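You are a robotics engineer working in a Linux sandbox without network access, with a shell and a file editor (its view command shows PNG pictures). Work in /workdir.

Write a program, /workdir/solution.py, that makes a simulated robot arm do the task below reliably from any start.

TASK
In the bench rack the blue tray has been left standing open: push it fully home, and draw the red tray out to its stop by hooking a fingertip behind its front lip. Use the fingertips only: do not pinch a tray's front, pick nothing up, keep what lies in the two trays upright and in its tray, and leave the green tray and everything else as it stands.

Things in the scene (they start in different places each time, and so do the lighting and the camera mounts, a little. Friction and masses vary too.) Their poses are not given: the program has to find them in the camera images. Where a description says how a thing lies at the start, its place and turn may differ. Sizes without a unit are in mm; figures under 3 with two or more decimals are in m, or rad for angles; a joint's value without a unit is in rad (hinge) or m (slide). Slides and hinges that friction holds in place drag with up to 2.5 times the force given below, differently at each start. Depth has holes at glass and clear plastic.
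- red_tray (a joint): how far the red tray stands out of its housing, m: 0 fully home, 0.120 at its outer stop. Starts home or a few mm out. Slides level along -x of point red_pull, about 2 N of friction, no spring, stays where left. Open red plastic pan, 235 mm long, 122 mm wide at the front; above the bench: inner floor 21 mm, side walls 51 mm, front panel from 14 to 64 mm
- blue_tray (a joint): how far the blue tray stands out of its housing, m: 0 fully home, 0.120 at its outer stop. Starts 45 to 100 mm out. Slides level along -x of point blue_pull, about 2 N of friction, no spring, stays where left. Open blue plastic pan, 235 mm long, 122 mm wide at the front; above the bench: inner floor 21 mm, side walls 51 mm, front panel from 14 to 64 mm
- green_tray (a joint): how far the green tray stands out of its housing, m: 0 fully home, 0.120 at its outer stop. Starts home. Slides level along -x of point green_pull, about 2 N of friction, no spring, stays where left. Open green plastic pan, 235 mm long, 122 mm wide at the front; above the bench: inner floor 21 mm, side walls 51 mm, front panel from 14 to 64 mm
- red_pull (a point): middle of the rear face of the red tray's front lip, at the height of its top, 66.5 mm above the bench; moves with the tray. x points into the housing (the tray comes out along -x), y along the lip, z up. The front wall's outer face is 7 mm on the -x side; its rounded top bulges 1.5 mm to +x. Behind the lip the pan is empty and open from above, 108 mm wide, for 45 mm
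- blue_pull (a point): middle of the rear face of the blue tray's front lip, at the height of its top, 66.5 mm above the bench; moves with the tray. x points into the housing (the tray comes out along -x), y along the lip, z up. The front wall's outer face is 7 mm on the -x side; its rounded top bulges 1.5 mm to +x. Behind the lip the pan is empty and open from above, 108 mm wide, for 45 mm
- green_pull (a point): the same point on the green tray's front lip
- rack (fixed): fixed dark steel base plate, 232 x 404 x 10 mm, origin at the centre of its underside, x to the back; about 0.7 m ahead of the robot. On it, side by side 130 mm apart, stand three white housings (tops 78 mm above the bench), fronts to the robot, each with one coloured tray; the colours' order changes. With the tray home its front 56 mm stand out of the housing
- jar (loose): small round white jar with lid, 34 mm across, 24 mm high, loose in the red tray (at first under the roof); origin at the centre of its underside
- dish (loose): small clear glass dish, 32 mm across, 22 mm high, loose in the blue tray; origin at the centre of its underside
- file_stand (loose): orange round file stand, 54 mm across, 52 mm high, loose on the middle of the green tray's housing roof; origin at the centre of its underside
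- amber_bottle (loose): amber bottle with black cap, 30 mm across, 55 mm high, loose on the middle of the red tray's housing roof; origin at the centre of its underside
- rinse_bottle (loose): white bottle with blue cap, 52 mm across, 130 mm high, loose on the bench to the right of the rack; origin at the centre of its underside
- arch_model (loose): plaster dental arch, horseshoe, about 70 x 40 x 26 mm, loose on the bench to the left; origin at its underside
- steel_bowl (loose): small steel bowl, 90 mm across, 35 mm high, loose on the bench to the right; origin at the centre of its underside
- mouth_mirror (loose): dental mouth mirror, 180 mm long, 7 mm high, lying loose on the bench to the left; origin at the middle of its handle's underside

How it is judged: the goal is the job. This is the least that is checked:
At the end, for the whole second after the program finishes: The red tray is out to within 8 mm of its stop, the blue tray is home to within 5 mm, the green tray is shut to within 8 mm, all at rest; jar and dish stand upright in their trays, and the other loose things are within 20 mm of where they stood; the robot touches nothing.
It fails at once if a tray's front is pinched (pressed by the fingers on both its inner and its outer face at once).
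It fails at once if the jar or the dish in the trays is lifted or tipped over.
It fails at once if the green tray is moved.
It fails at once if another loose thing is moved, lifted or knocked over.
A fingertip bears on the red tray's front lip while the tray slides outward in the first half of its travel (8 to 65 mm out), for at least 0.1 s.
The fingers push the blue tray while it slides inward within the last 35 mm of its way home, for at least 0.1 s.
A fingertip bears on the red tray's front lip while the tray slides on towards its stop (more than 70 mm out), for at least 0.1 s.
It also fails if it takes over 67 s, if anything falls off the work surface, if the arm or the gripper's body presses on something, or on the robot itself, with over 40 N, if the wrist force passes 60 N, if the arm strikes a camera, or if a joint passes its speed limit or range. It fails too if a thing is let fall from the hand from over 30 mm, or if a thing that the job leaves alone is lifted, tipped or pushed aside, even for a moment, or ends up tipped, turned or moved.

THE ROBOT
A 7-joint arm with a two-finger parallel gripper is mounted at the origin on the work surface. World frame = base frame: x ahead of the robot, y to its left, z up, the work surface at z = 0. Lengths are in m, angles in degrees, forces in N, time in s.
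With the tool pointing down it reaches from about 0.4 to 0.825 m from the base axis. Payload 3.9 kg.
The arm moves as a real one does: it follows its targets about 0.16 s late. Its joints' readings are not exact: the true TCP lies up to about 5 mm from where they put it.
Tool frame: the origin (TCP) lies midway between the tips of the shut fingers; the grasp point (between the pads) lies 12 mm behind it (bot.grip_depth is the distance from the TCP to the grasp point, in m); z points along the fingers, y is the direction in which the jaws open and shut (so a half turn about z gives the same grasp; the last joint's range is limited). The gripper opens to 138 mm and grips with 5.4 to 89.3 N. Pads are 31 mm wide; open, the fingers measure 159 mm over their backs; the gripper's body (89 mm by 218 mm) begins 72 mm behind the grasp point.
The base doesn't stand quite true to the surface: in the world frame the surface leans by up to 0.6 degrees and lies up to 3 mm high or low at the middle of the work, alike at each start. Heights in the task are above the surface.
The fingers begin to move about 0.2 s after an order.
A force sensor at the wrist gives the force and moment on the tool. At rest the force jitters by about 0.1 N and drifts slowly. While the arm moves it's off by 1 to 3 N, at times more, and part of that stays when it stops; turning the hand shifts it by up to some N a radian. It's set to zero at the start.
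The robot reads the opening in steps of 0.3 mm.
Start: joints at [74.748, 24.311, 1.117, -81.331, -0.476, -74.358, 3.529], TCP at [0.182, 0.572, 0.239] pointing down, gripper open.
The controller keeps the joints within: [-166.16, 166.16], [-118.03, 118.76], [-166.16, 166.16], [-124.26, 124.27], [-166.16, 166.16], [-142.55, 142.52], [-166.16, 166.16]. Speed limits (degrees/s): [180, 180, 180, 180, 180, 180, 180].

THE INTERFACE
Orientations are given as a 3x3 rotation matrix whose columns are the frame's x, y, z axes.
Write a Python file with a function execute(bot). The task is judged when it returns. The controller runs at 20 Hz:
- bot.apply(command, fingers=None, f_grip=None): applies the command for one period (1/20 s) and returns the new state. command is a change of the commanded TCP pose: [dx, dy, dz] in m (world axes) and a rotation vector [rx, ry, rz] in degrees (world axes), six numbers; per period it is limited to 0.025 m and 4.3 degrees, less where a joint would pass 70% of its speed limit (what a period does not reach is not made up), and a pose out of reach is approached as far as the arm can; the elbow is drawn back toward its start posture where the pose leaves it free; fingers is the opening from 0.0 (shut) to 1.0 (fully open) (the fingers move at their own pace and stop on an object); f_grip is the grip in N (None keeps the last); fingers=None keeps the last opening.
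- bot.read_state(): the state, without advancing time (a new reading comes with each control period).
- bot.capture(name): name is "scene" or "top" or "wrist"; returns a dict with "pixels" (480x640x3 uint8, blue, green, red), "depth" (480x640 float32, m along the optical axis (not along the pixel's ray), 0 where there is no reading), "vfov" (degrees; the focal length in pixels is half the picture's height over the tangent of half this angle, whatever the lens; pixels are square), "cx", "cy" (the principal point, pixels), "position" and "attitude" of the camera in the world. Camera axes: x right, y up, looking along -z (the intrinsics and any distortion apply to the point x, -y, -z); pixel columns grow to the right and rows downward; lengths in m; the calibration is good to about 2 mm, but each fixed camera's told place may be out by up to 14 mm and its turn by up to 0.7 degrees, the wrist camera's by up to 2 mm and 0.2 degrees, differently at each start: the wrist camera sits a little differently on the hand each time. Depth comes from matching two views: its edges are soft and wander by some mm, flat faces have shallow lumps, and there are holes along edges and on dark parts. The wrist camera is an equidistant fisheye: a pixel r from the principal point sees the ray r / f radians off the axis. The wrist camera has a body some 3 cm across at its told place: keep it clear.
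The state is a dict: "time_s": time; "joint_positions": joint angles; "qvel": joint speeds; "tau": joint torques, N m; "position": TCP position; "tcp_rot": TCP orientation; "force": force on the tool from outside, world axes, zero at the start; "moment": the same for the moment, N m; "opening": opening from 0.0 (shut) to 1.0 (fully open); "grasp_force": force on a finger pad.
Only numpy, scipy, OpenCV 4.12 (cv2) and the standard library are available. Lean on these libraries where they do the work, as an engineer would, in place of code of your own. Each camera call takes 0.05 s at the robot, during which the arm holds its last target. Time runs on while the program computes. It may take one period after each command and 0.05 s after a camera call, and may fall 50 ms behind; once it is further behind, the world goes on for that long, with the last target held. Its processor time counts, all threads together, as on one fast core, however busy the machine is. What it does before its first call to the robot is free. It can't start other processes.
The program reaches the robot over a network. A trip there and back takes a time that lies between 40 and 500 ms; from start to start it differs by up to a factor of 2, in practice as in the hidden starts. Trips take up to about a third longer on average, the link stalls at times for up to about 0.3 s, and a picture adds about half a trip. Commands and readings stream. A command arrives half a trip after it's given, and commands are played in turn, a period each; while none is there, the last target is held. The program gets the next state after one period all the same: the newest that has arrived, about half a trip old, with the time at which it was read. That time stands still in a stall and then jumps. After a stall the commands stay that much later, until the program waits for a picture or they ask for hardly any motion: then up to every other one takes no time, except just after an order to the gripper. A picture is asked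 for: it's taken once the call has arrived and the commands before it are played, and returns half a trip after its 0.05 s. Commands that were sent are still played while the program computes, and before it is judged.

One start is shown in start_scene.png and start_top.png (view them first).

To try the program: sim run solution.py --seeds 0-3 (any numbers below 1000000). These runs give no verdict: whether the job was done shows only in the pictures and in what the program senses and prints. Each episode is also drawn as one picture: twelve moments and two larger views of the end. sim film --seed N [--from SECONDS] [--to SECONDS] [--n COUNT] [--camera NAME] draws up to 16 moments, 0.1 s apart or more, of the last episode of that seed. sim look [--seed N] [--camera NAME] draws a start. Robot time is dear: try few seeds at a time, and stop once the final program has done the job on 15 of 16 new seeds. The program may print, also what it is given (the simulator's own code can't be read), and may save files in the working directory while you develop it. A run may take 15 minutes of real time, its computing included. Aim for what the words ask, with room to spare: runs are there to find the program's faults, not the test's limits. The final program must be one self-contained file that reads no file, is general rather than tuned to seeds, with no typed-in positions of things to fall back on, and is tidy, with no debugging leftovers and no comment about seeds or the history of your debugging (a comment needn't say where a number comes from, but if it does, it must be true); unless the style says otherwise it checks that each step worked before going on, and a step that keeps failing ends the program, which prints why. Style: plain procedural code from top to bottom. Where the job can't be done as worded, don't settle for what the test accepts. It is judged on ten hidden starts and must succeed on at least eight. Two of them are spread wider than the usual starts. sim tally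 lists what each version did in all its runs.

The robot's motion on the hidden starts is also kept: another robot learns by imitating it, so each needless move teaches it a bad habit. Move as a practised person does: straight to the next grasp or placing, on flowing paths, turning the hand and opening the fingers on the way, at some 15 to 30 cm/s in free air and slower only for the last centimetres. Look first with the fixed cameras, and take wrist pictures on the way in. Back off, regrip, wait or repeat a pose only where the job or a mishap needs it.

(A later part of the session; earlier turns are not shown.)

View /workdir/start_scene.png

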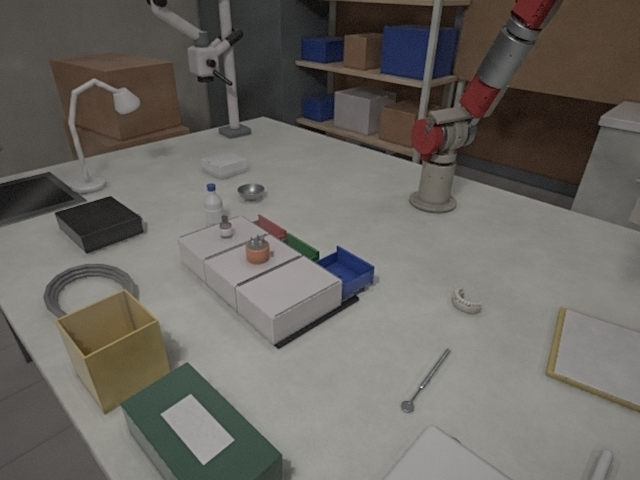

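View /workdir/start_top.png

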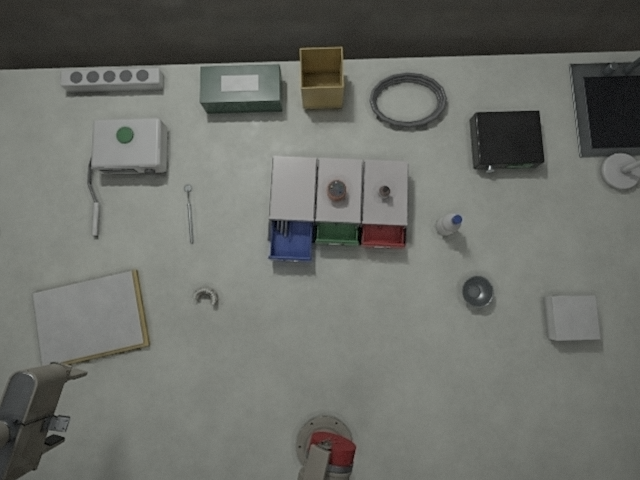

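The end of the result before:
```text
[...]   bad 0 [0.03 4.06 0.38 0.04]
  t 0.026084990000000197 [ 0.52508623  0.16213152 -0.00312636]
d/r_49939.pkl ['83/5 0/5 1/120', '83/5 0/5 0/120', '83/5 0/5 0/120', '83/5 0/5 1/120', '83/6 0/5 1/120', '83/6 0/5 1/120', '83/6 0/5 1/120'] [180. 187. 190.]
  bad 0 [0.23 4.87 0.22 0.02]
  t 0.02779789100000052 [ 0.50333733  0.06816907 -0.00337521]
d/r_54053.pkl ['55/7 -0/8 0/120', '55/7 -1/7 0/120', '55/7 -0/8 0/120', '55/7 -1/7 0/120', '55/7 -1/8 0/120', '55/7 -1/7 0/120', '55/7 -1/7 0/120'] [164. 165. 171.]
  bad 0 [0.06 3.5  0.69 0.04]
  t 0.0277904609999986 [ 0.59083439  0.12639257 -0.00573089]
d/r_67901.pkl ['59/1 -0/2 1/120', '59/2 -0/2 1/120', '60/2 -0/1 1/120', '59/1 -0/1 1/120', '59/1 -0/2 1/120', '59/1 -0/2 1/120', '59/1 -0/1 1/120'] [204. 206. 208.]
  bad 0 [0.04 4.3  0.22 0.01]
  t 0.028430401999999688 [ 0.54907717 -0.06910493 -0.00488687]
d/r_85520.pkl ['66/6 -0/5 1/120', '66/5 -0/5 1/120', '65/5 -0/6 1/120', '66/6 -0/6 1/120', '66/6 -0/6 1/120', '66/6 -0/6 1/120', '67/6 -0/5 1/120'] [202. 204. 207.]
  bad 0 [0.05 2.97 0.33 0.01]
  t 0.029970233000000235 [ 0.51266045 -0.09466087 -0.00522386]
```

```bash
cd /workdir; sim run solution.py --seeds 105-105 | grep -v drawn; sim run solution.py --seeds 200-207 | grep -v drawn
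```

```bash
cd /workdir; cat solution.py
```

```text
seed 105: ran (12.32 s)
  peaks (forces smoothed over 0.04 s; joint_speed as a share of its limit): {'wrist_N': 15.49, 'joint_speed': 0.18}
  printed:
    The blue tray is home (-0.5 mm out).
    The red tray is at its stop (119.6 mm out).
1 run
seed 200: ran (12.3 s)
  peaks (forces smoothed over 0.04 s; joint_speed as a share of its limit): {'wrist_N': 15.21, 'joint_speed': 0.17}
  printed:
    The blue tray is home (-0.2 mm out).
    The red tray is at its stop (120.6 mm out).
seed 201: ran (13.8 s)
  peaks (forces smoothed over 0.04 s; joint_speed as a share of its limit): {'wrist_N': 13.96, 'joint_speed': 0.18}
  printed:
    The blue tray is home (-0.6 mm out).
    The red tray is at its stop (120.1 mm out).
seed 202: ran (13.23 s)
  peaks (forces smoothed over 0.04 s; joint_speed as a share of its limit): {'wrist_N': 17.19, 'joint_speed': 0.21}
  printed:
    The blue tray is home (-0.3 mm out).
    The red tray is at its stop (119.6 mm out).
seed 203: ran (13.06 s)
  peaks (forces smoothed over 0.04 s; joint_speed as a share of its limit): {'wrist_N': 13.16, 'joint_speed': 0.18}
  printed:
    The blue tray is home (-0.1 mm out).
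    The red tray is at its stop (119.9 mm out).
seed 204: ran (14.32 s)
  peaks (forces smoothed over 0.04 s; joint_speed as a share of its limit): {'wrist_N': 13.44, 'joint_speed': 0.19}
  printed:
    The blue tray is home (-0.3 mm out).
    The red tray is at its stop (119.7 mm out).
seed 205: ran (13.37 s)
  peaks (forces smoothed over 0.04 s; joint_speed as a share of its limit): {'wrist_N': 18.62, 'joint_speed': 0.19}
  printed:
    The blue tray is home (-0.8 mm out).
    The red tray is at its stop (120.0 mm out).
seed 206: ran (12.76 s)
  peaks (forces smoothed over 0.04 s; joint_speed as a share of its limit): {'wrist_N': 17.66, 'joint_speed': 0.18}
  printed:
    The blue tray is home (0.0 mm out).
    The red tray is at its stop (120.6 mm out).
seed 207: ran (14.44 s)
  peaks (forces smoothed over 0.04 s; joint_speed as a share of its limit): {'wrist_N': 18.68, 'joint_speed': 0.19}
  printed:
    The blue tray is home (-0.4 mm out).
    The red tray is at its stop (119.9 mm out).
8 run
```

```text
"""Push the blue tray home and draw the red tray out to its stop with the shut fingertips.

The rack frame (a 4x4 pose) has its origin on the bench below the middle of the line on which
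the trays' outer faces lie when they are home: x into the housings, y to the left, z up.
"""
import cv2
import numpy as np
from scipy.ndimage import gaussian_filter1d
from scipy.spatial.transform import Rotation
from scipy.stats import siegelslopes

# Rack and trays, m
PITCH = 0.130
TRAVEL = 0.120
ROOF_HEIGHT = 0.078
ROOF_SIZE = (0.184, 0.384)          # the three roofs together
PANEL_HEIGHT = 0.064
PANEL_WIDTH = 0.122
HOUSING_FRONT = 0.053               # from the home line to the roofs' front edge
LIP_THICKNESS = 0.0085
HUES = {"red": 0, "green": 130, "blue": 226}    # degrees
GRID = 0.0005                       # spacing of the samples along a colour profile

# Hand, m
START_TCP = (0.182, 0.572, 0.239)   # the robot's specified start
FINGER_HALF_WIDTH = 0.0155
PUSH_STANDOFF = 0.0135              # from the TCP to a tray's seen front edge while pushing it
CAMERA_AHEAD = 0.073
WORK_HEIGHT = 0.052
HOVER_HEIGHT = 0.115
VIEW_HEIGHT = 0.150
HOOK_GAP = 0.006                    # between the lip and the fingers going down behind it
RELIEF = 0.008                      # eased off a tray before rising
INNER_REACH = 0.385                 # nearer the base than this, the hand leans
HAND_LENGTH = 0.35

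# Motion, in m, s and N
PERIOD = 0.05
FREE_SPEED = 0.28
SLIDE_SPEED = 0.10
INSERT_SPEED = 0.07
TOUCH_SPEED = 0.04
CREEP_SPEED = 0.015
ACCELERATION = 0.7
STOP_FORCE = 4.0
JAM_FORCE = 25.0
CREEP_LEAD = 0.003
OVERTRAVEL = 0.006

HOME_TOLERANCE = 0.003
OUT_TOLERANCE = 0.005
ATTEMPTS = 3


class StepFailed(Exception):
    """A step cannot be completed; the message says why."""


# ---------------------------------------------------------------- geometry

def make_rack(xy, yaw, bench):
    """The rack frame standing on the bench plane z = bench . (x, y, 1)."""
    up = np.array([-bench[0], -bench[1], 1.0])
    up /= np.linalg.norm(up)
    left = np.cross(up, [np.cos(yaw), np.sin(yaw), 0.0])
    left /= np.linalg.norm(left)
    rack = np.eye(4)
    rack[:3] = np.column_stack([np.cross(left, up), left, up, [*xy, bench @ [*xy, 1.0]]])
    return rack


def yaw_of(rack):
    return np.arctan2(rack[1, 0], rack[0, 0])


def to_world(rack, points):
    return np.asarray(points) @ rack[:3, :3].T + rack[:3, 3]


def to_rack(rack, points):
    return (np.asarray(points) - rack[:3, 3]) @ rack[:3, :3]


# ---------------------------------------------------------------- vision

def focal_length(shot):
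    return shot["depth"].shape[0] / 2 / np.tan(np.radians(shot["vfov"]) / 2)


def balanced(shot):
    """The shot with its colours scaled so that the bright, neutral bench and roofs are grey."""
    sample = shot["pixels"][::6, ::6].reshape(-1, 3).astype(float)
    brightness = sample.sum(1)
    neutral = np.median(sample[brightness >= np.median(brightness)], axis=0)
    return {**shot, "pixels": cv2.transform(np.float32(shot["pixels"]), np.diag(180 / neutral))}


def point_cloud(shot, fisheye, stride):
    """World points of every stride-th pixel, NaN where there is no depth."""
    depth = shot["depth"][::stride, ::stride]
    rows, columns = np.indices(depth.shape) * stride
    u = (columns - shot["cx"]) / focal_length(shot)
    v = (rows - shot["cy"]) / focal_length(shot)
    if fisheye:
        angle = np.maximum(np.hypot(u, v), 1e-9)
        u, v = u * np.tan(angle) / angle, v * np.tan(angle) / angle
    depth = np.where(depth > 0, depth, np.nan)
    return np.stack([u * depth, -v * depth, -depth], -1) @ shot["attitude"].T + shot["position"]


def wrist_colours(shot, points):
    """The wrist picture's colours at a grid of world points, NaN outside the picture."""
    x, y, z = np.moveaxis((points - shot["position"]) @ shot["attitude"], -1, 0)
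    radius = np.maximum(np.hypot(x, y), 1e-9)
    scale = focal_length(shot) * np.arctan2(radius, -z) / radius
    return cv2.remap(shot["pixels"], np.float32(shot["cx"] + x * scale),
                     np.float32(shot["cy"] - y * scale), cv2.INTER_LINEAR,
                     borderValue=(np.nan,) * 3)


def trimmed_fit(design, values, inliers, limits):
    """Linear least squares, repeated on the samples that lie within each of the limits."""
    for limit in limits:
        fit = np.linalg.lstsq(design[inliers], values[inliers], rcond=None)[0]
        inliers = np.abs(design @ fit - values) < limit
    return np.linalg.lstsq(design[inliers], values[inliers], rcond=None)[0]


def find_rack(shot):
    """From the top picture: the rough rack frame and each tray's y in it, or None."""
    points = point_cloud(shot, fisheye=False, stride=2)
    reachable = (points[..., 0] > 0.2) & (np.hypot(points[..., 0], points[..., 1]) < 1.05)
    sample = points[reachable][::5]
    bench = trimmed_fit(np.c_[sample[:, :2], np.ones(len(sample))], sample[:, 2],
                        np.abs(sample[:, 2] - np.median(sample[:, 2])) < 0.02, (0.008, 0.004))
    height = points[..., 2] - points[..., :2] @ bench[:2] - bench[2]

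    hsv = cv2.cvtColor(shot["pixels"], cv2.COLOR_BGR2HSV)[::2, ::2]
    coloured = reachable & (hsv[..., 1] > 0.24) & (height > 0.012) & (height < 0.072)
    trays = {name: points[coloured & (np.abs((hsv[..., 0] - hue + 180) % 360 - 180) < 24)]
             for name, hue in HUES.items()}

    roof = reachable & (np.abs(height - ROOF_HEIGHT) < 0.012)
    mask = cv2.morphologyEx(np.uint8(roof), cv2.MORPH_OPEN, np.ones((3, 3)))
    mask = cv2.morphologyEx(mask, cv2.MORPH_CLOSE, np.ones((5, 5)))
    count, labels, stats, _ = cv2.connectedComponentsWithStats(mask)
    for label in range(1, count):
        if stats[label, cv2.CC_STAT_AREA] < 300:
            continue
        outline = np.float32(points[roof & (labels == label)][:, :2])
        centre, size, angle = cv2.minAreaRect(outline)
        if not np.allclose(sorted(size), ROOF_SIZE, atol=0.03):
            continue
        yaw = np.radians((angle + 45) % 90 - 45)
        inward = np.array([np.cos(yaw), np.sin(yaw)])
        rack = make_rack(centre - inward * (ROOF_SIZE[0] / 2 + HOUSING_FRONT), yaw, bench)
        slots = {}
        for name, tray in trays.items():
            x, y, _ = to_rack(rack, tray).T
            in_front = (x > -TRAVEL) & (x < HOUSING_FRONT) & (np.abs(y) < 1.5 * PITCH)
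            if in_front.sum() > 20:
                slots[name] = PITCH * round(np.median(y[in_front]) / PITCH)
        if len(set(slots.values())) == 3:
            return rack, slots
    return None


def level_rack(shot, rack):
    """Stand the rack frame on the bench as the wrist camera sees it.

    The known step from the bench to the roofs corrects the scale of the depth.
    """
    points = point_cloud(shot, fisheye=True, stride=5).reshape(-1, 3)
    x, y, z = to_rack(rack, points).T
    roof = (x > HOUSING_FRONT + 0.01) & (np.abs(y) < 0.19) & (np.abs(z - ROOF_HEIGHT) < 0.03)
    if roof.sum() < 50:
        return None
    floor = np.abs(z - np.median(z[roof]) + ROOF_HEIGHT) < 0.006
    roof &= np.abs(z - np.median(z[roof])) < 0.006
    if floor.sum() < 50:
        return None
    points, roof = points[roof | floor], roof[roof | floor]
    fit = trimmed_fit(np.c_[points[:, :2], np.ones(len(points)), roof], points[:, 2],
                      np.ones(len(points), bool), (0.003, 0.0015))
    bench, step = fit[:3], fit[3]
    camera_height = shot["position"][2] - bench @ [*shot["position"][:2], 1.0]
    bench[2] -= camera_height * np.clip(ROOF_HEIGHT / step - 1, -0.02, 0.02)
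    return make_rack(rack[:2, 3], yaw_of(rack), bench)


def tint(shot, rack, name, xs, ys, height):
    """How strongly a level grid in the rack frame shows a tray's colour; one row for each x."""
    grid = np.stack(np.broadcast_arrays(xs[:, None], ys[None, :], height), -1)
    blue, green, red = np.moveaxis(wrist_colours(shot, to_world(rack, grid)), -1, 0)
    excess = {"red": red - (green + blue) / 2, "green": green - (red + blue) / 2,
              "blue": blue - (red + green) / 2}[name]
    return excess / ((red + green + blue) / 3 + 60)


def rising_edge(places, profile):
    """The place where a tint profile first steps up to a tray's colour and stays there, or NaN."""
    smooth = gaussian_filter1d(profile, 1.5)
    runs = np.lib.stride_tricks.sliding_window_view(smooth, 21)
    before, after = runs[:, :6].mean(1), runs[:, 12:].min(1)
    steps = np.flatnonzero((after > 0.11) & (before < 0.12) & (after - before > 0.07))
    if len(steps) == 0:
        return np.nan
    window = slice(steps[0] + 5, steps[0] + 19)
    slope = np.gradient(smooth)[window]
    weights = np.maximum(slope - slope.max() / 2, 0)
    return np.sum(weights * places[window]) / weights.sum()


def tray_strips(slot):
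    """The ys of narrow strips that run along a tray, spread over its width."""
    return slot + np.linspace(-0.048, 0.048, 9)[:, None] + np.linspace(-0.003, 0.003, 7)


def tray_front(shot, rack, name, slot):
    """The x of a tray's front edge in the rack frame, NaN if it is hidden.

    The fingers may hide part of it, so the foremost edge on which strips agree is taken.
    """
    xs = np.arange(-TRAVEL - 0.04, HOUSING_FRONT, GRID)
    edges = np.sort([rising_edge(xs, tint(shot, rack, name, xs, ys, PANEL_HEIGHT).mean(1))
                     for ys in tray_strips(slot)])
    for edge in edges:
        agreeing = edges[np.abs(edges - edge) < 0.003]
        if len(agreeing) >= 2:
            return np.median(agreeing)
    return np.nan


def measure_trays(shot, rack, slots, near):
    """From a wrist picture: how far each tray stands out, or None if `near` is hidden."""
    out = {name: -tray_front(shot, rack, name, slot) for name, slot in slots.items()}
    return out if -0.01 < out[near] < TRAVEL + 0.01 else None


def measure_rack(shot, rack, slots, near):
    """From a wrist picture taken over the tray `near`: the refined rack frame and how far
    each tray stands out, or None."""
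    rack = level_rack(shot, rack)
    if rack is None:
        return None

    # Sideways place: the end of the near tray's lip that is farther from the fingers.
    lip = tray_front(shot, rack, near, slots[near]) + np.linspace(0.002, 0.006, 5)
    if np.isnan(lip[0]):
        return None
    ys = slots[near] + np.arange(-0.115, 0.115, GRID)
    across = tint(shot, rack, near, lip, ys, PANEL_HEIGHT).mean(0)
    left, right = rising_edge(ys[::-1], across[::-1]), rising_edge(ys, across)
    if not 0.5 < (left - right) / PANEL_WIDTH < 1.15:
        return None
    hand_is_left = to_rack(rack, shot["position"])[1] > (left + right) / 2
    middle = right + PANEL_WIDTH / 2 if hand_is_left else left - PANEL_WIDTH / 2
    rack[:3, 3] = to_world(rack, [0, middle - slots[near], 0])

    # Turn: the line along which the trays pass under the roofs.
    xs = HOUSING_FRONT + np.arange(0.045, -0.045, -GRID)
    eaves = np.array([[ys.mean(), rising_edge(xs, tint(shot, rack, name, xs, ys, ROOF_HEIGHT).max(1))]
                      for name, slot in slots.items() for ys in tray_strips(slot)])
    y, x = eaves[np.isfinite(eaves[:, 1])].T
    if len(x) < 8:
        return None
    on_line = np.abs(np.polyval(tuple(siegelslopes(x, y)), y) - x) < 0.002
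    if on_line.sum() < 8:
        return None
    slope, eave = np.polyfit(y[on_line], x[on_line], 1)
    rack[:3, :3] = rack[:3, :3] @ Rotation.from_euler("z", -np.arctan(slope)).as_matrix()

    # Place along the slides: the green tray is home; where it is not seen, go by the roofs.
    home = tray_front(shot, rack, "green", slots["green"])
    if not abs(eave - HOUSING_FRONT - home) < 0.002:
        home = eave - HOUSING_FRONT
    rack[:3, 3] = to_world(rack, [home, 0, 0])
    out = measure_trays(shot, rack, slots, near)
    return None if out is None else (rack, out)


def look(bot, camera, interpret, *known):
    """Take a picture and interpret it, again if that fails."""
    for _ in range(ATTEMPTS):
        result = interpret(balanced(bot.capture(camera)), *known)
        if result is not None:
            return result
    raise StepFailed(f"the {camera} camera cannot make out the rack and its trays")


# ---------------------------------------------------------------- motion

def hand_rotation(rack, position):
    """Fingers down, their edges to the trays; close to the base the wrist leans outward so
    that the elbow stays within its range."""
    radius = np.hypot(*position[:2])
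    lean = max(INNER_REACH - radius, 0.0) / HAND_LENGTH
    tangent = np.array([-position[1], position[0], 0.0]) / radius
    return Rotation.from_rotvec(lean * tangent) * Rotation.from_matrix(rack[:3, :3] * [1, -1, -1])


def command(bot, target, position, rotation):
    """Send one period's step from the commanded pose `target`, and update that."""
    turn = (rotation * target["rotation"].inv()).as_rotvec(degrees=True)
    state = bot.apply(np.r_[position - target["position"], turn], fingers=0.0, f_grip=30.0)
    target.update(position=position, rotation=rotation)
    return state


def plan_path(start, legs):
    """Positions, one a period, along legs (end point, speed, rounding of the corner there)."""
    points, speeds = [start], [0.0]
    for i, (corner, speed, rounding) in enumerate(legs):
        entry = leave = corner
        following, next_speed, _ = legs[min(i + 1, len(legs) - 1)]
        before, after = points[-1] - corner, following - corner
        if min(np.linalg.norm(before), np.linalg.norm(after)) > 1e-4:
            entry = corner + before * min(rounding / np.linalg.norm(before), 1.0)
            leave = corner + after * min(rounding / np.linalg.norm(after), 0.6)
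        for a, b, c, limit in ((points[-1], (points[-1] + entry) / 2, entry, speed),
                               (entry, corner, leave, max(speed, next_speed))):
            count = int((np.linalg.norm(b - a) + np.linalg.norm(c - b)) / 0.0002)
            for t in np.linspace(0, 1, count + 1)[1:]:
                points.append((1 - t) ** 2 * a + 2 * t * (1 - t) * b + t ** 2 * c)
                speeds.append(limit)
    if len(points) < 3:
        return np.array([legs[-1][0]])

    points, speeds = np.array(points), np.array(speeds[:-1] + [0.0])
    steps = np.linalg.norm(np.diff(points, axis=0), axis=1)
    headings = np.diff(points, axis=0) / steps[:, None]
    curvature = np.linalg.norm(np.diff(headings, axis=0), axis=1) / steps[1:]
    speeds[1:-1] = np.minimum(speeds[1:-1], np.sqrt(ACCELERATION / np.maximum(curvature, 1e-6)))
    gain = 2 * ACCELERATION * np.r_[0.0, np.cumsum(steps)]
    rising = np.minimum.accumulate(speeds ** 2 - gain) + gain
    falling = np.minimum.accumulate((speeds ** 2 + gain)[::-1])[::-1] - gain
    speeds = np.sqrt(np.maximum(np.minimum(rising, falling), 0.0))
    times = np.r_[0.0, np.cumsum(2 * steps / (speeds[1:] + speeds[:-1]))]
    ticks = np.linspace(0, times[-1], int(np.ceil(times[-1] / PERIOD)) + 1)[1:]
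    return np.column_stack([np.interp(ticks, times, axis) for axis in points.T])


def move(bot, target, rack, legs):
    """Follow legs given in the rack frame, turning the hand on the way.

    If the hand is blocked, it backs out along the path and False is returned.
    """
    start = target["position"]
    path = plan_path(start, [(to_world(rack, point), *rest) for point, *rest in legs])
    travelled = np.cumsum(np.linalg.norm(np.diff([start, *path], axis=0), axis=1)) + 1e-9
    turn = (target["rotation"] * hand_rotation(rack, start).inv()).as_rotvec()
    rest_force = bot.read_state()["force"]
    poses = []
    for position, share in zip(path, travelled / travelled[-1]):
        rotation = Rotation.from_rotvec(turn * (1 - share)) * hand_rotation(rack, position)
        poses.append((position, rotation))
        state = command(bot, target, position, rotation)
        if np.linalg.norm(state["force"] - rest_force) > JAM_FORCE:
            blocked = np.argmin(np.linalg.norm(path[:len(poses)] - state["position"], axis=1))
            for pose in reversed(poses[max(blocked - 4, 0):]):
                command(bot, target, *pose)
            return False
    return True


def creep_to_stop(bot, target, direction):
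    """From CREEP_LEAD short of a tray's stop, creep on until the force rises, at most to
    OVERTRAVEL beyond it, which the arm's give takes up."""
    sliding_force = bot.read_state()["force"]
    start, step = target["position"], CREEP_SPEED * PERIOD
    for distance in np.arange(step, CREEP_LEAD + OVERTRAVEL, step):
        state = command(bot, target, start + direction * distance, target["rotation"])
        arrived = (state["position"] - start) @ direction > -CREEP_LEAD
        if arrived and (sliding_force - state["force"]) @ direction > STOP_FORCE:
            break


def start_target(bot):
    """The pose commanded at the start, from which the arm at rest sags by some mm."""
    x_axis = bot.read_state()["tcp_rot"][:, 0]
    rotation = Rotation.from_euler("xz", [np.pi, np.arctan2(x_axis[1], x_axis[0])])
    return {"position": np.array(START_TCP), "rotation": rotation}


# ---------------------------------------------------------------- the job

def hook_x(out):
    """Where the fingers go down behind the lip of a tray that stands `out`."""
    return -out + LIP_THICKNESS + HOOK_GAP + FINGER_HALF_WIDTH


def view_point(slot):
    """Where the wrist camera looks straight down on the home line, over the given tray."""
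    return [-CAMERA_AHEAD, slot, VIEW_HEIGHT]


def approach(bot, target, rack, slot):
    """Swing round the base to the view point."""
    start, end = target["position"], to_world(rack, view_point(slot))
    via = (start + end) / 2
    via[:2] *= (np.hypot(*start[:2]) + np.hypot(*end[:2])) / 2 / np.hypot(*via[:2])
    if not move(bot, target, rack, [(to_rack(rack, via), FREE_SPEED, 0.4),
                                    (view_point(slot), FREE_SPEED, 0.0)]):
        raise StepFailed("the hand was blocked on its way to the rack")


def push_home(bot, target, rack, slot, out):
    """Come down in front of the tray and push it to its inner stop.

    Returns the x at which the fingers are clear of the tray again.
    """
    touch = -out - PUSH_STANDOFF
    end = -PUSH_STANDOFF - CREEP_LEAD
    free = move(bot, target, rack, [
        ([touch - 0.018, slot, PANEL_HEIGHT + 0.025], FREE_SPEED, 0.02),
        ([touch - 0.018, slot, WORK_HEIGHT], SLIDE_SPEED, 0.012),
        ([min(touch + 0.004, end - 0.001), slot, WORK_HEIGHT], TOUCH_SPEED, 0.0),
        ([end, slot, WORK_HEIGHT], SLIDE_SPEED, 0.0)])
    clear = to_rack(rack, target["position"])[0] - RELIEF
    if free:
        creep_to_stop(bot, target, rack[:3, 0])
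    return clear


def draw_out(bot, target, rack, slot, out):
    """Come down behind the tray's lip and draw it to its outer stop.

    Returns the x at which the fingers are clear of the lip again.
    """
    touch = hook_x(out) - HOOK_GAP
    end = hook_x(TRAVEL) - HOOK_GAP + CREEP_LEAD
    free = move(bot, target, rack, [
        ([hook_x(out), slot, ROOF_HEIGHT + 0.015], SLIDE_SPEED, 0.005),
        ([hook_x(out), slot, WORK_HEIGHT], INSERT_SPEED, 0.004),
        ([max(touch - 0.004, end + 0.001), slot, WORK_HEIGHT], TOUCH_SPEED, 0.0),
        ([end, slot, WORK_HEIGHT], SLIDE_SPEED, 0.0)])
    clear = to_rack(rack, target["position"])[0] + RELIEF
    if free:
        creep_to_stop(bot, target, -rack[:3, 0])
    return clear


def lift_off(bot, target, rack, clear, goal=None):
    """Ease off the tray's front to x = clear, rise, and go on to the goal if there is one."""
    _, y, z = to_rack(rack, target["position"])
    legs = [([clear, y, z], INSERT_SPEED, 0.004), ([clear, y, HOVER_HEIGHT], FREE_SPEED, 0.03)]
    if goal is not None:
        legs.append((goal, FREE_SPEED, 0.0))
    if not move(bot, target, rack, legs):
        raise StepFailed("the hand was blocked as it left a tray")


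def do_job(bot):
    target = start_target(bot)
    rack, slots = look(bot, "top", find_rack)

    for _ in range(ATTEMPTS):
        approach(bot, target, rack, slots["blue"])
        rack, out = look(bot, "wrist", measure_rack, rack, slots, "blue")
        clear = push_home(bot, target, rack, slots["blue"], out["blue"])
        over_red = [hook_x(np.nan_to_num(out["red"])), slots["red"], HOVER_HEIGHT]
        lift_off(bot, target, rack, clear, over_red)
        rack, out = look(bot, "wrist", measure_rack, rack, slots, "red")
        if out["blue"] < HOME_TOLERANCE:
            break
    else:
        raise StepFailed(f"the blue tray will not go home ({out['blue'] * 1000:.0f} mm out)")
    print(f"The blue tray is home ({out['blue'] * 1000:.1f} mm out).")

    for _ in range(ATTEMPTS):
        clear = draw_out(bot, target, rack, slots["red"], out["red"])
        lift_off(bot, target, rack, clear)
        out = look(bot, "wrist", measure_trays, rack, slots, "red")
        if out["red"] > TRAVEL - OUT_TOLERANCE:
            break
    else:
        raise StepFailed(f"the red tray will not reach its stop ({out['red'] * 1000:.0f} mm out)")
    print(f"The red tray is at its stop ({out['red'] * 1000:.1f} mm out).")


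def execute(bot):
    try:
        do_job(bot)
    except StepFailed as reason:
        print(f"Stopped: {reason}.")
```

```bash
cd /workdir; sim run solution.py --seeds 208-215 | grep -v drawn; sim tally; python3 -c "
import cv2,glob,numpy as np
t=[cv2.resize(cv2.imread(glob.glob(f'pics/film_*_{s}.png')[0])[675:,:600],(480,360)) for s in range(200,216)]
cv2.imwrite('ends.png',np.vstack([np.hstack(t[i:i+4]) for i in range(0,16,4)]))"; sim film --seed 207 --from 4 --to 14 --n 16 --camera wrist
```

View /workdir/ends.png

```text
seed 208: ran (13.12 s)
  peaks (forces smoothed over 0.04 s; joint_speed as a share of its limit): {'wrist_N': 16.47, 'joint_speed': 0.17}
  printed:
    The blue tray is home (0.1 mm out).
    The red tray is at its stop (120.2 mm out).
seed 209: ran (12.62 s)
  peaks (forces smoothed over 0.04 s; joint_speed as a share of its limit): {'wrist_N': 13.79, 'joint_speed': 0.19}
  printed:
    The blue tray is home (0.5 mm out).
    The red tray is at its stop (120.5 mm out).
seed 210: ran (12.9 s)
  peaks (forces smoothed over 0.04 s; joint_speed as a share of its limit): {'wrist_N': 12.95, 'joint_speed': 0.18}
  printed:
    The blue tray is home (0.1 mm out).
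    The red tray is at its stop (120.9 mm out).
seed 211: ran (14.68 s)
  peaks (forces smoothed over 0.04 s; joint_speed as a share of its limit): {'wrist_N': 16.7, 'joint_speed': 0.18}
  printed:
    The blue tray is home (-0.5 mm out).
    The red tray is at its stop (120.4 mm out).
seed 212: ran (13.87 s)
  peaks (forces smoothed over 0.04 s; joint_speed as a share of its limit): {'wrist_N': 10.21, 'joint_speed': 0.19}
  printed:
    The blue tray is home (0.1 mm out).
    The red tray is at its stop (120.5 mm out).
seed 213: ran (2.1 s)
  peaks (forces smoothed over 0.04 s; joint_speed as a share of its limit): {'wrist_N': 0.72, 'joint_speed': 0.01}
  printed:
    Stopped: the top camera cannot make out the rack and its trays.
seed 214: ran (14.36 s)
  peaks (forces smoothed over 0.04 s; joint_speed as a share of its limit): {'wrist_N': 13.69, 'joint_speed': 0.18}
  printed:
    The blue tray is home (-0.2 mm out).
    The red tray is at its stop (119.8 mm out).
seed 215: ran (13.22 s)
  peaks (forces smoothed over 0.04 s; joint_speed as a share of its limit): {'wrist_N': 14.8, 'joint_speed': 0.17}
  printed:
    The blue tray is home (0.3 mm out).
    The red tray is at its stop (119.7 mm out).
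8 run
version 1, probe.py: 6 runs, on seeds 0-5; peak wrist force 1 N, highest fall 0 mm, largest shift of a thing to be left alone 0 mm
version 2, probe2.py: 2 runs, on seeds 0-1; peak wrist force 2 N, highest fall 0 mm, largest shift of a thing to be left alone 0 mm
version 3, dev.py: 1 runs, on seeds 0; peak wrist force 10 N, highest fall 0 mm, largest shift of a thing to be left alone 0 mm
version 4, dev.py: 4 runs, on seeds 1-4; peak wrist force 23 N, highest fall 0 mm, largest shift of a thing to be left alone 0 mm
version 5, fault.py: 1 runs, on seeds 3; peak wrist force 15 N, highest fall 0 mm, largest shift of a thing to be left alone 0 mm
version 6, solution.py: 8 runs, on seeds 100-107; peak wrist force 19 N, highest fall 0 mm, largest shift of a thing to be left alone 0 mm
version 7, dev.py: 1 runs, on seeds 105; peak wrist force 3 N, highest fall 0 mm, largest shift of a thing to be left alone 0 mm
version 8, solution.py as it stands: 17 runs, on seeds 105,200-215; peak wrist force 19 N, highest fall 0 mm, largest shift of a thing to be left alone 0 mm
picture: /workdir/pics/part_0_207.png
Traceback (most recent call last):
  File "<string>", line 3, in <module>
    t=[cv2.resize(cv2.imread(glob.glob(f'pics/film_*_{s}.png')[0])[675:,:600],(480,360)) for s in range(200,216)]
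                             ~~~~~~~~~~~~~~~~~~~~~~~~~~~~~~~~~^^^
IndexError: list index out of range
```

```text
The path /workdir/ends.png does not exist. Please provide a valid path.
```

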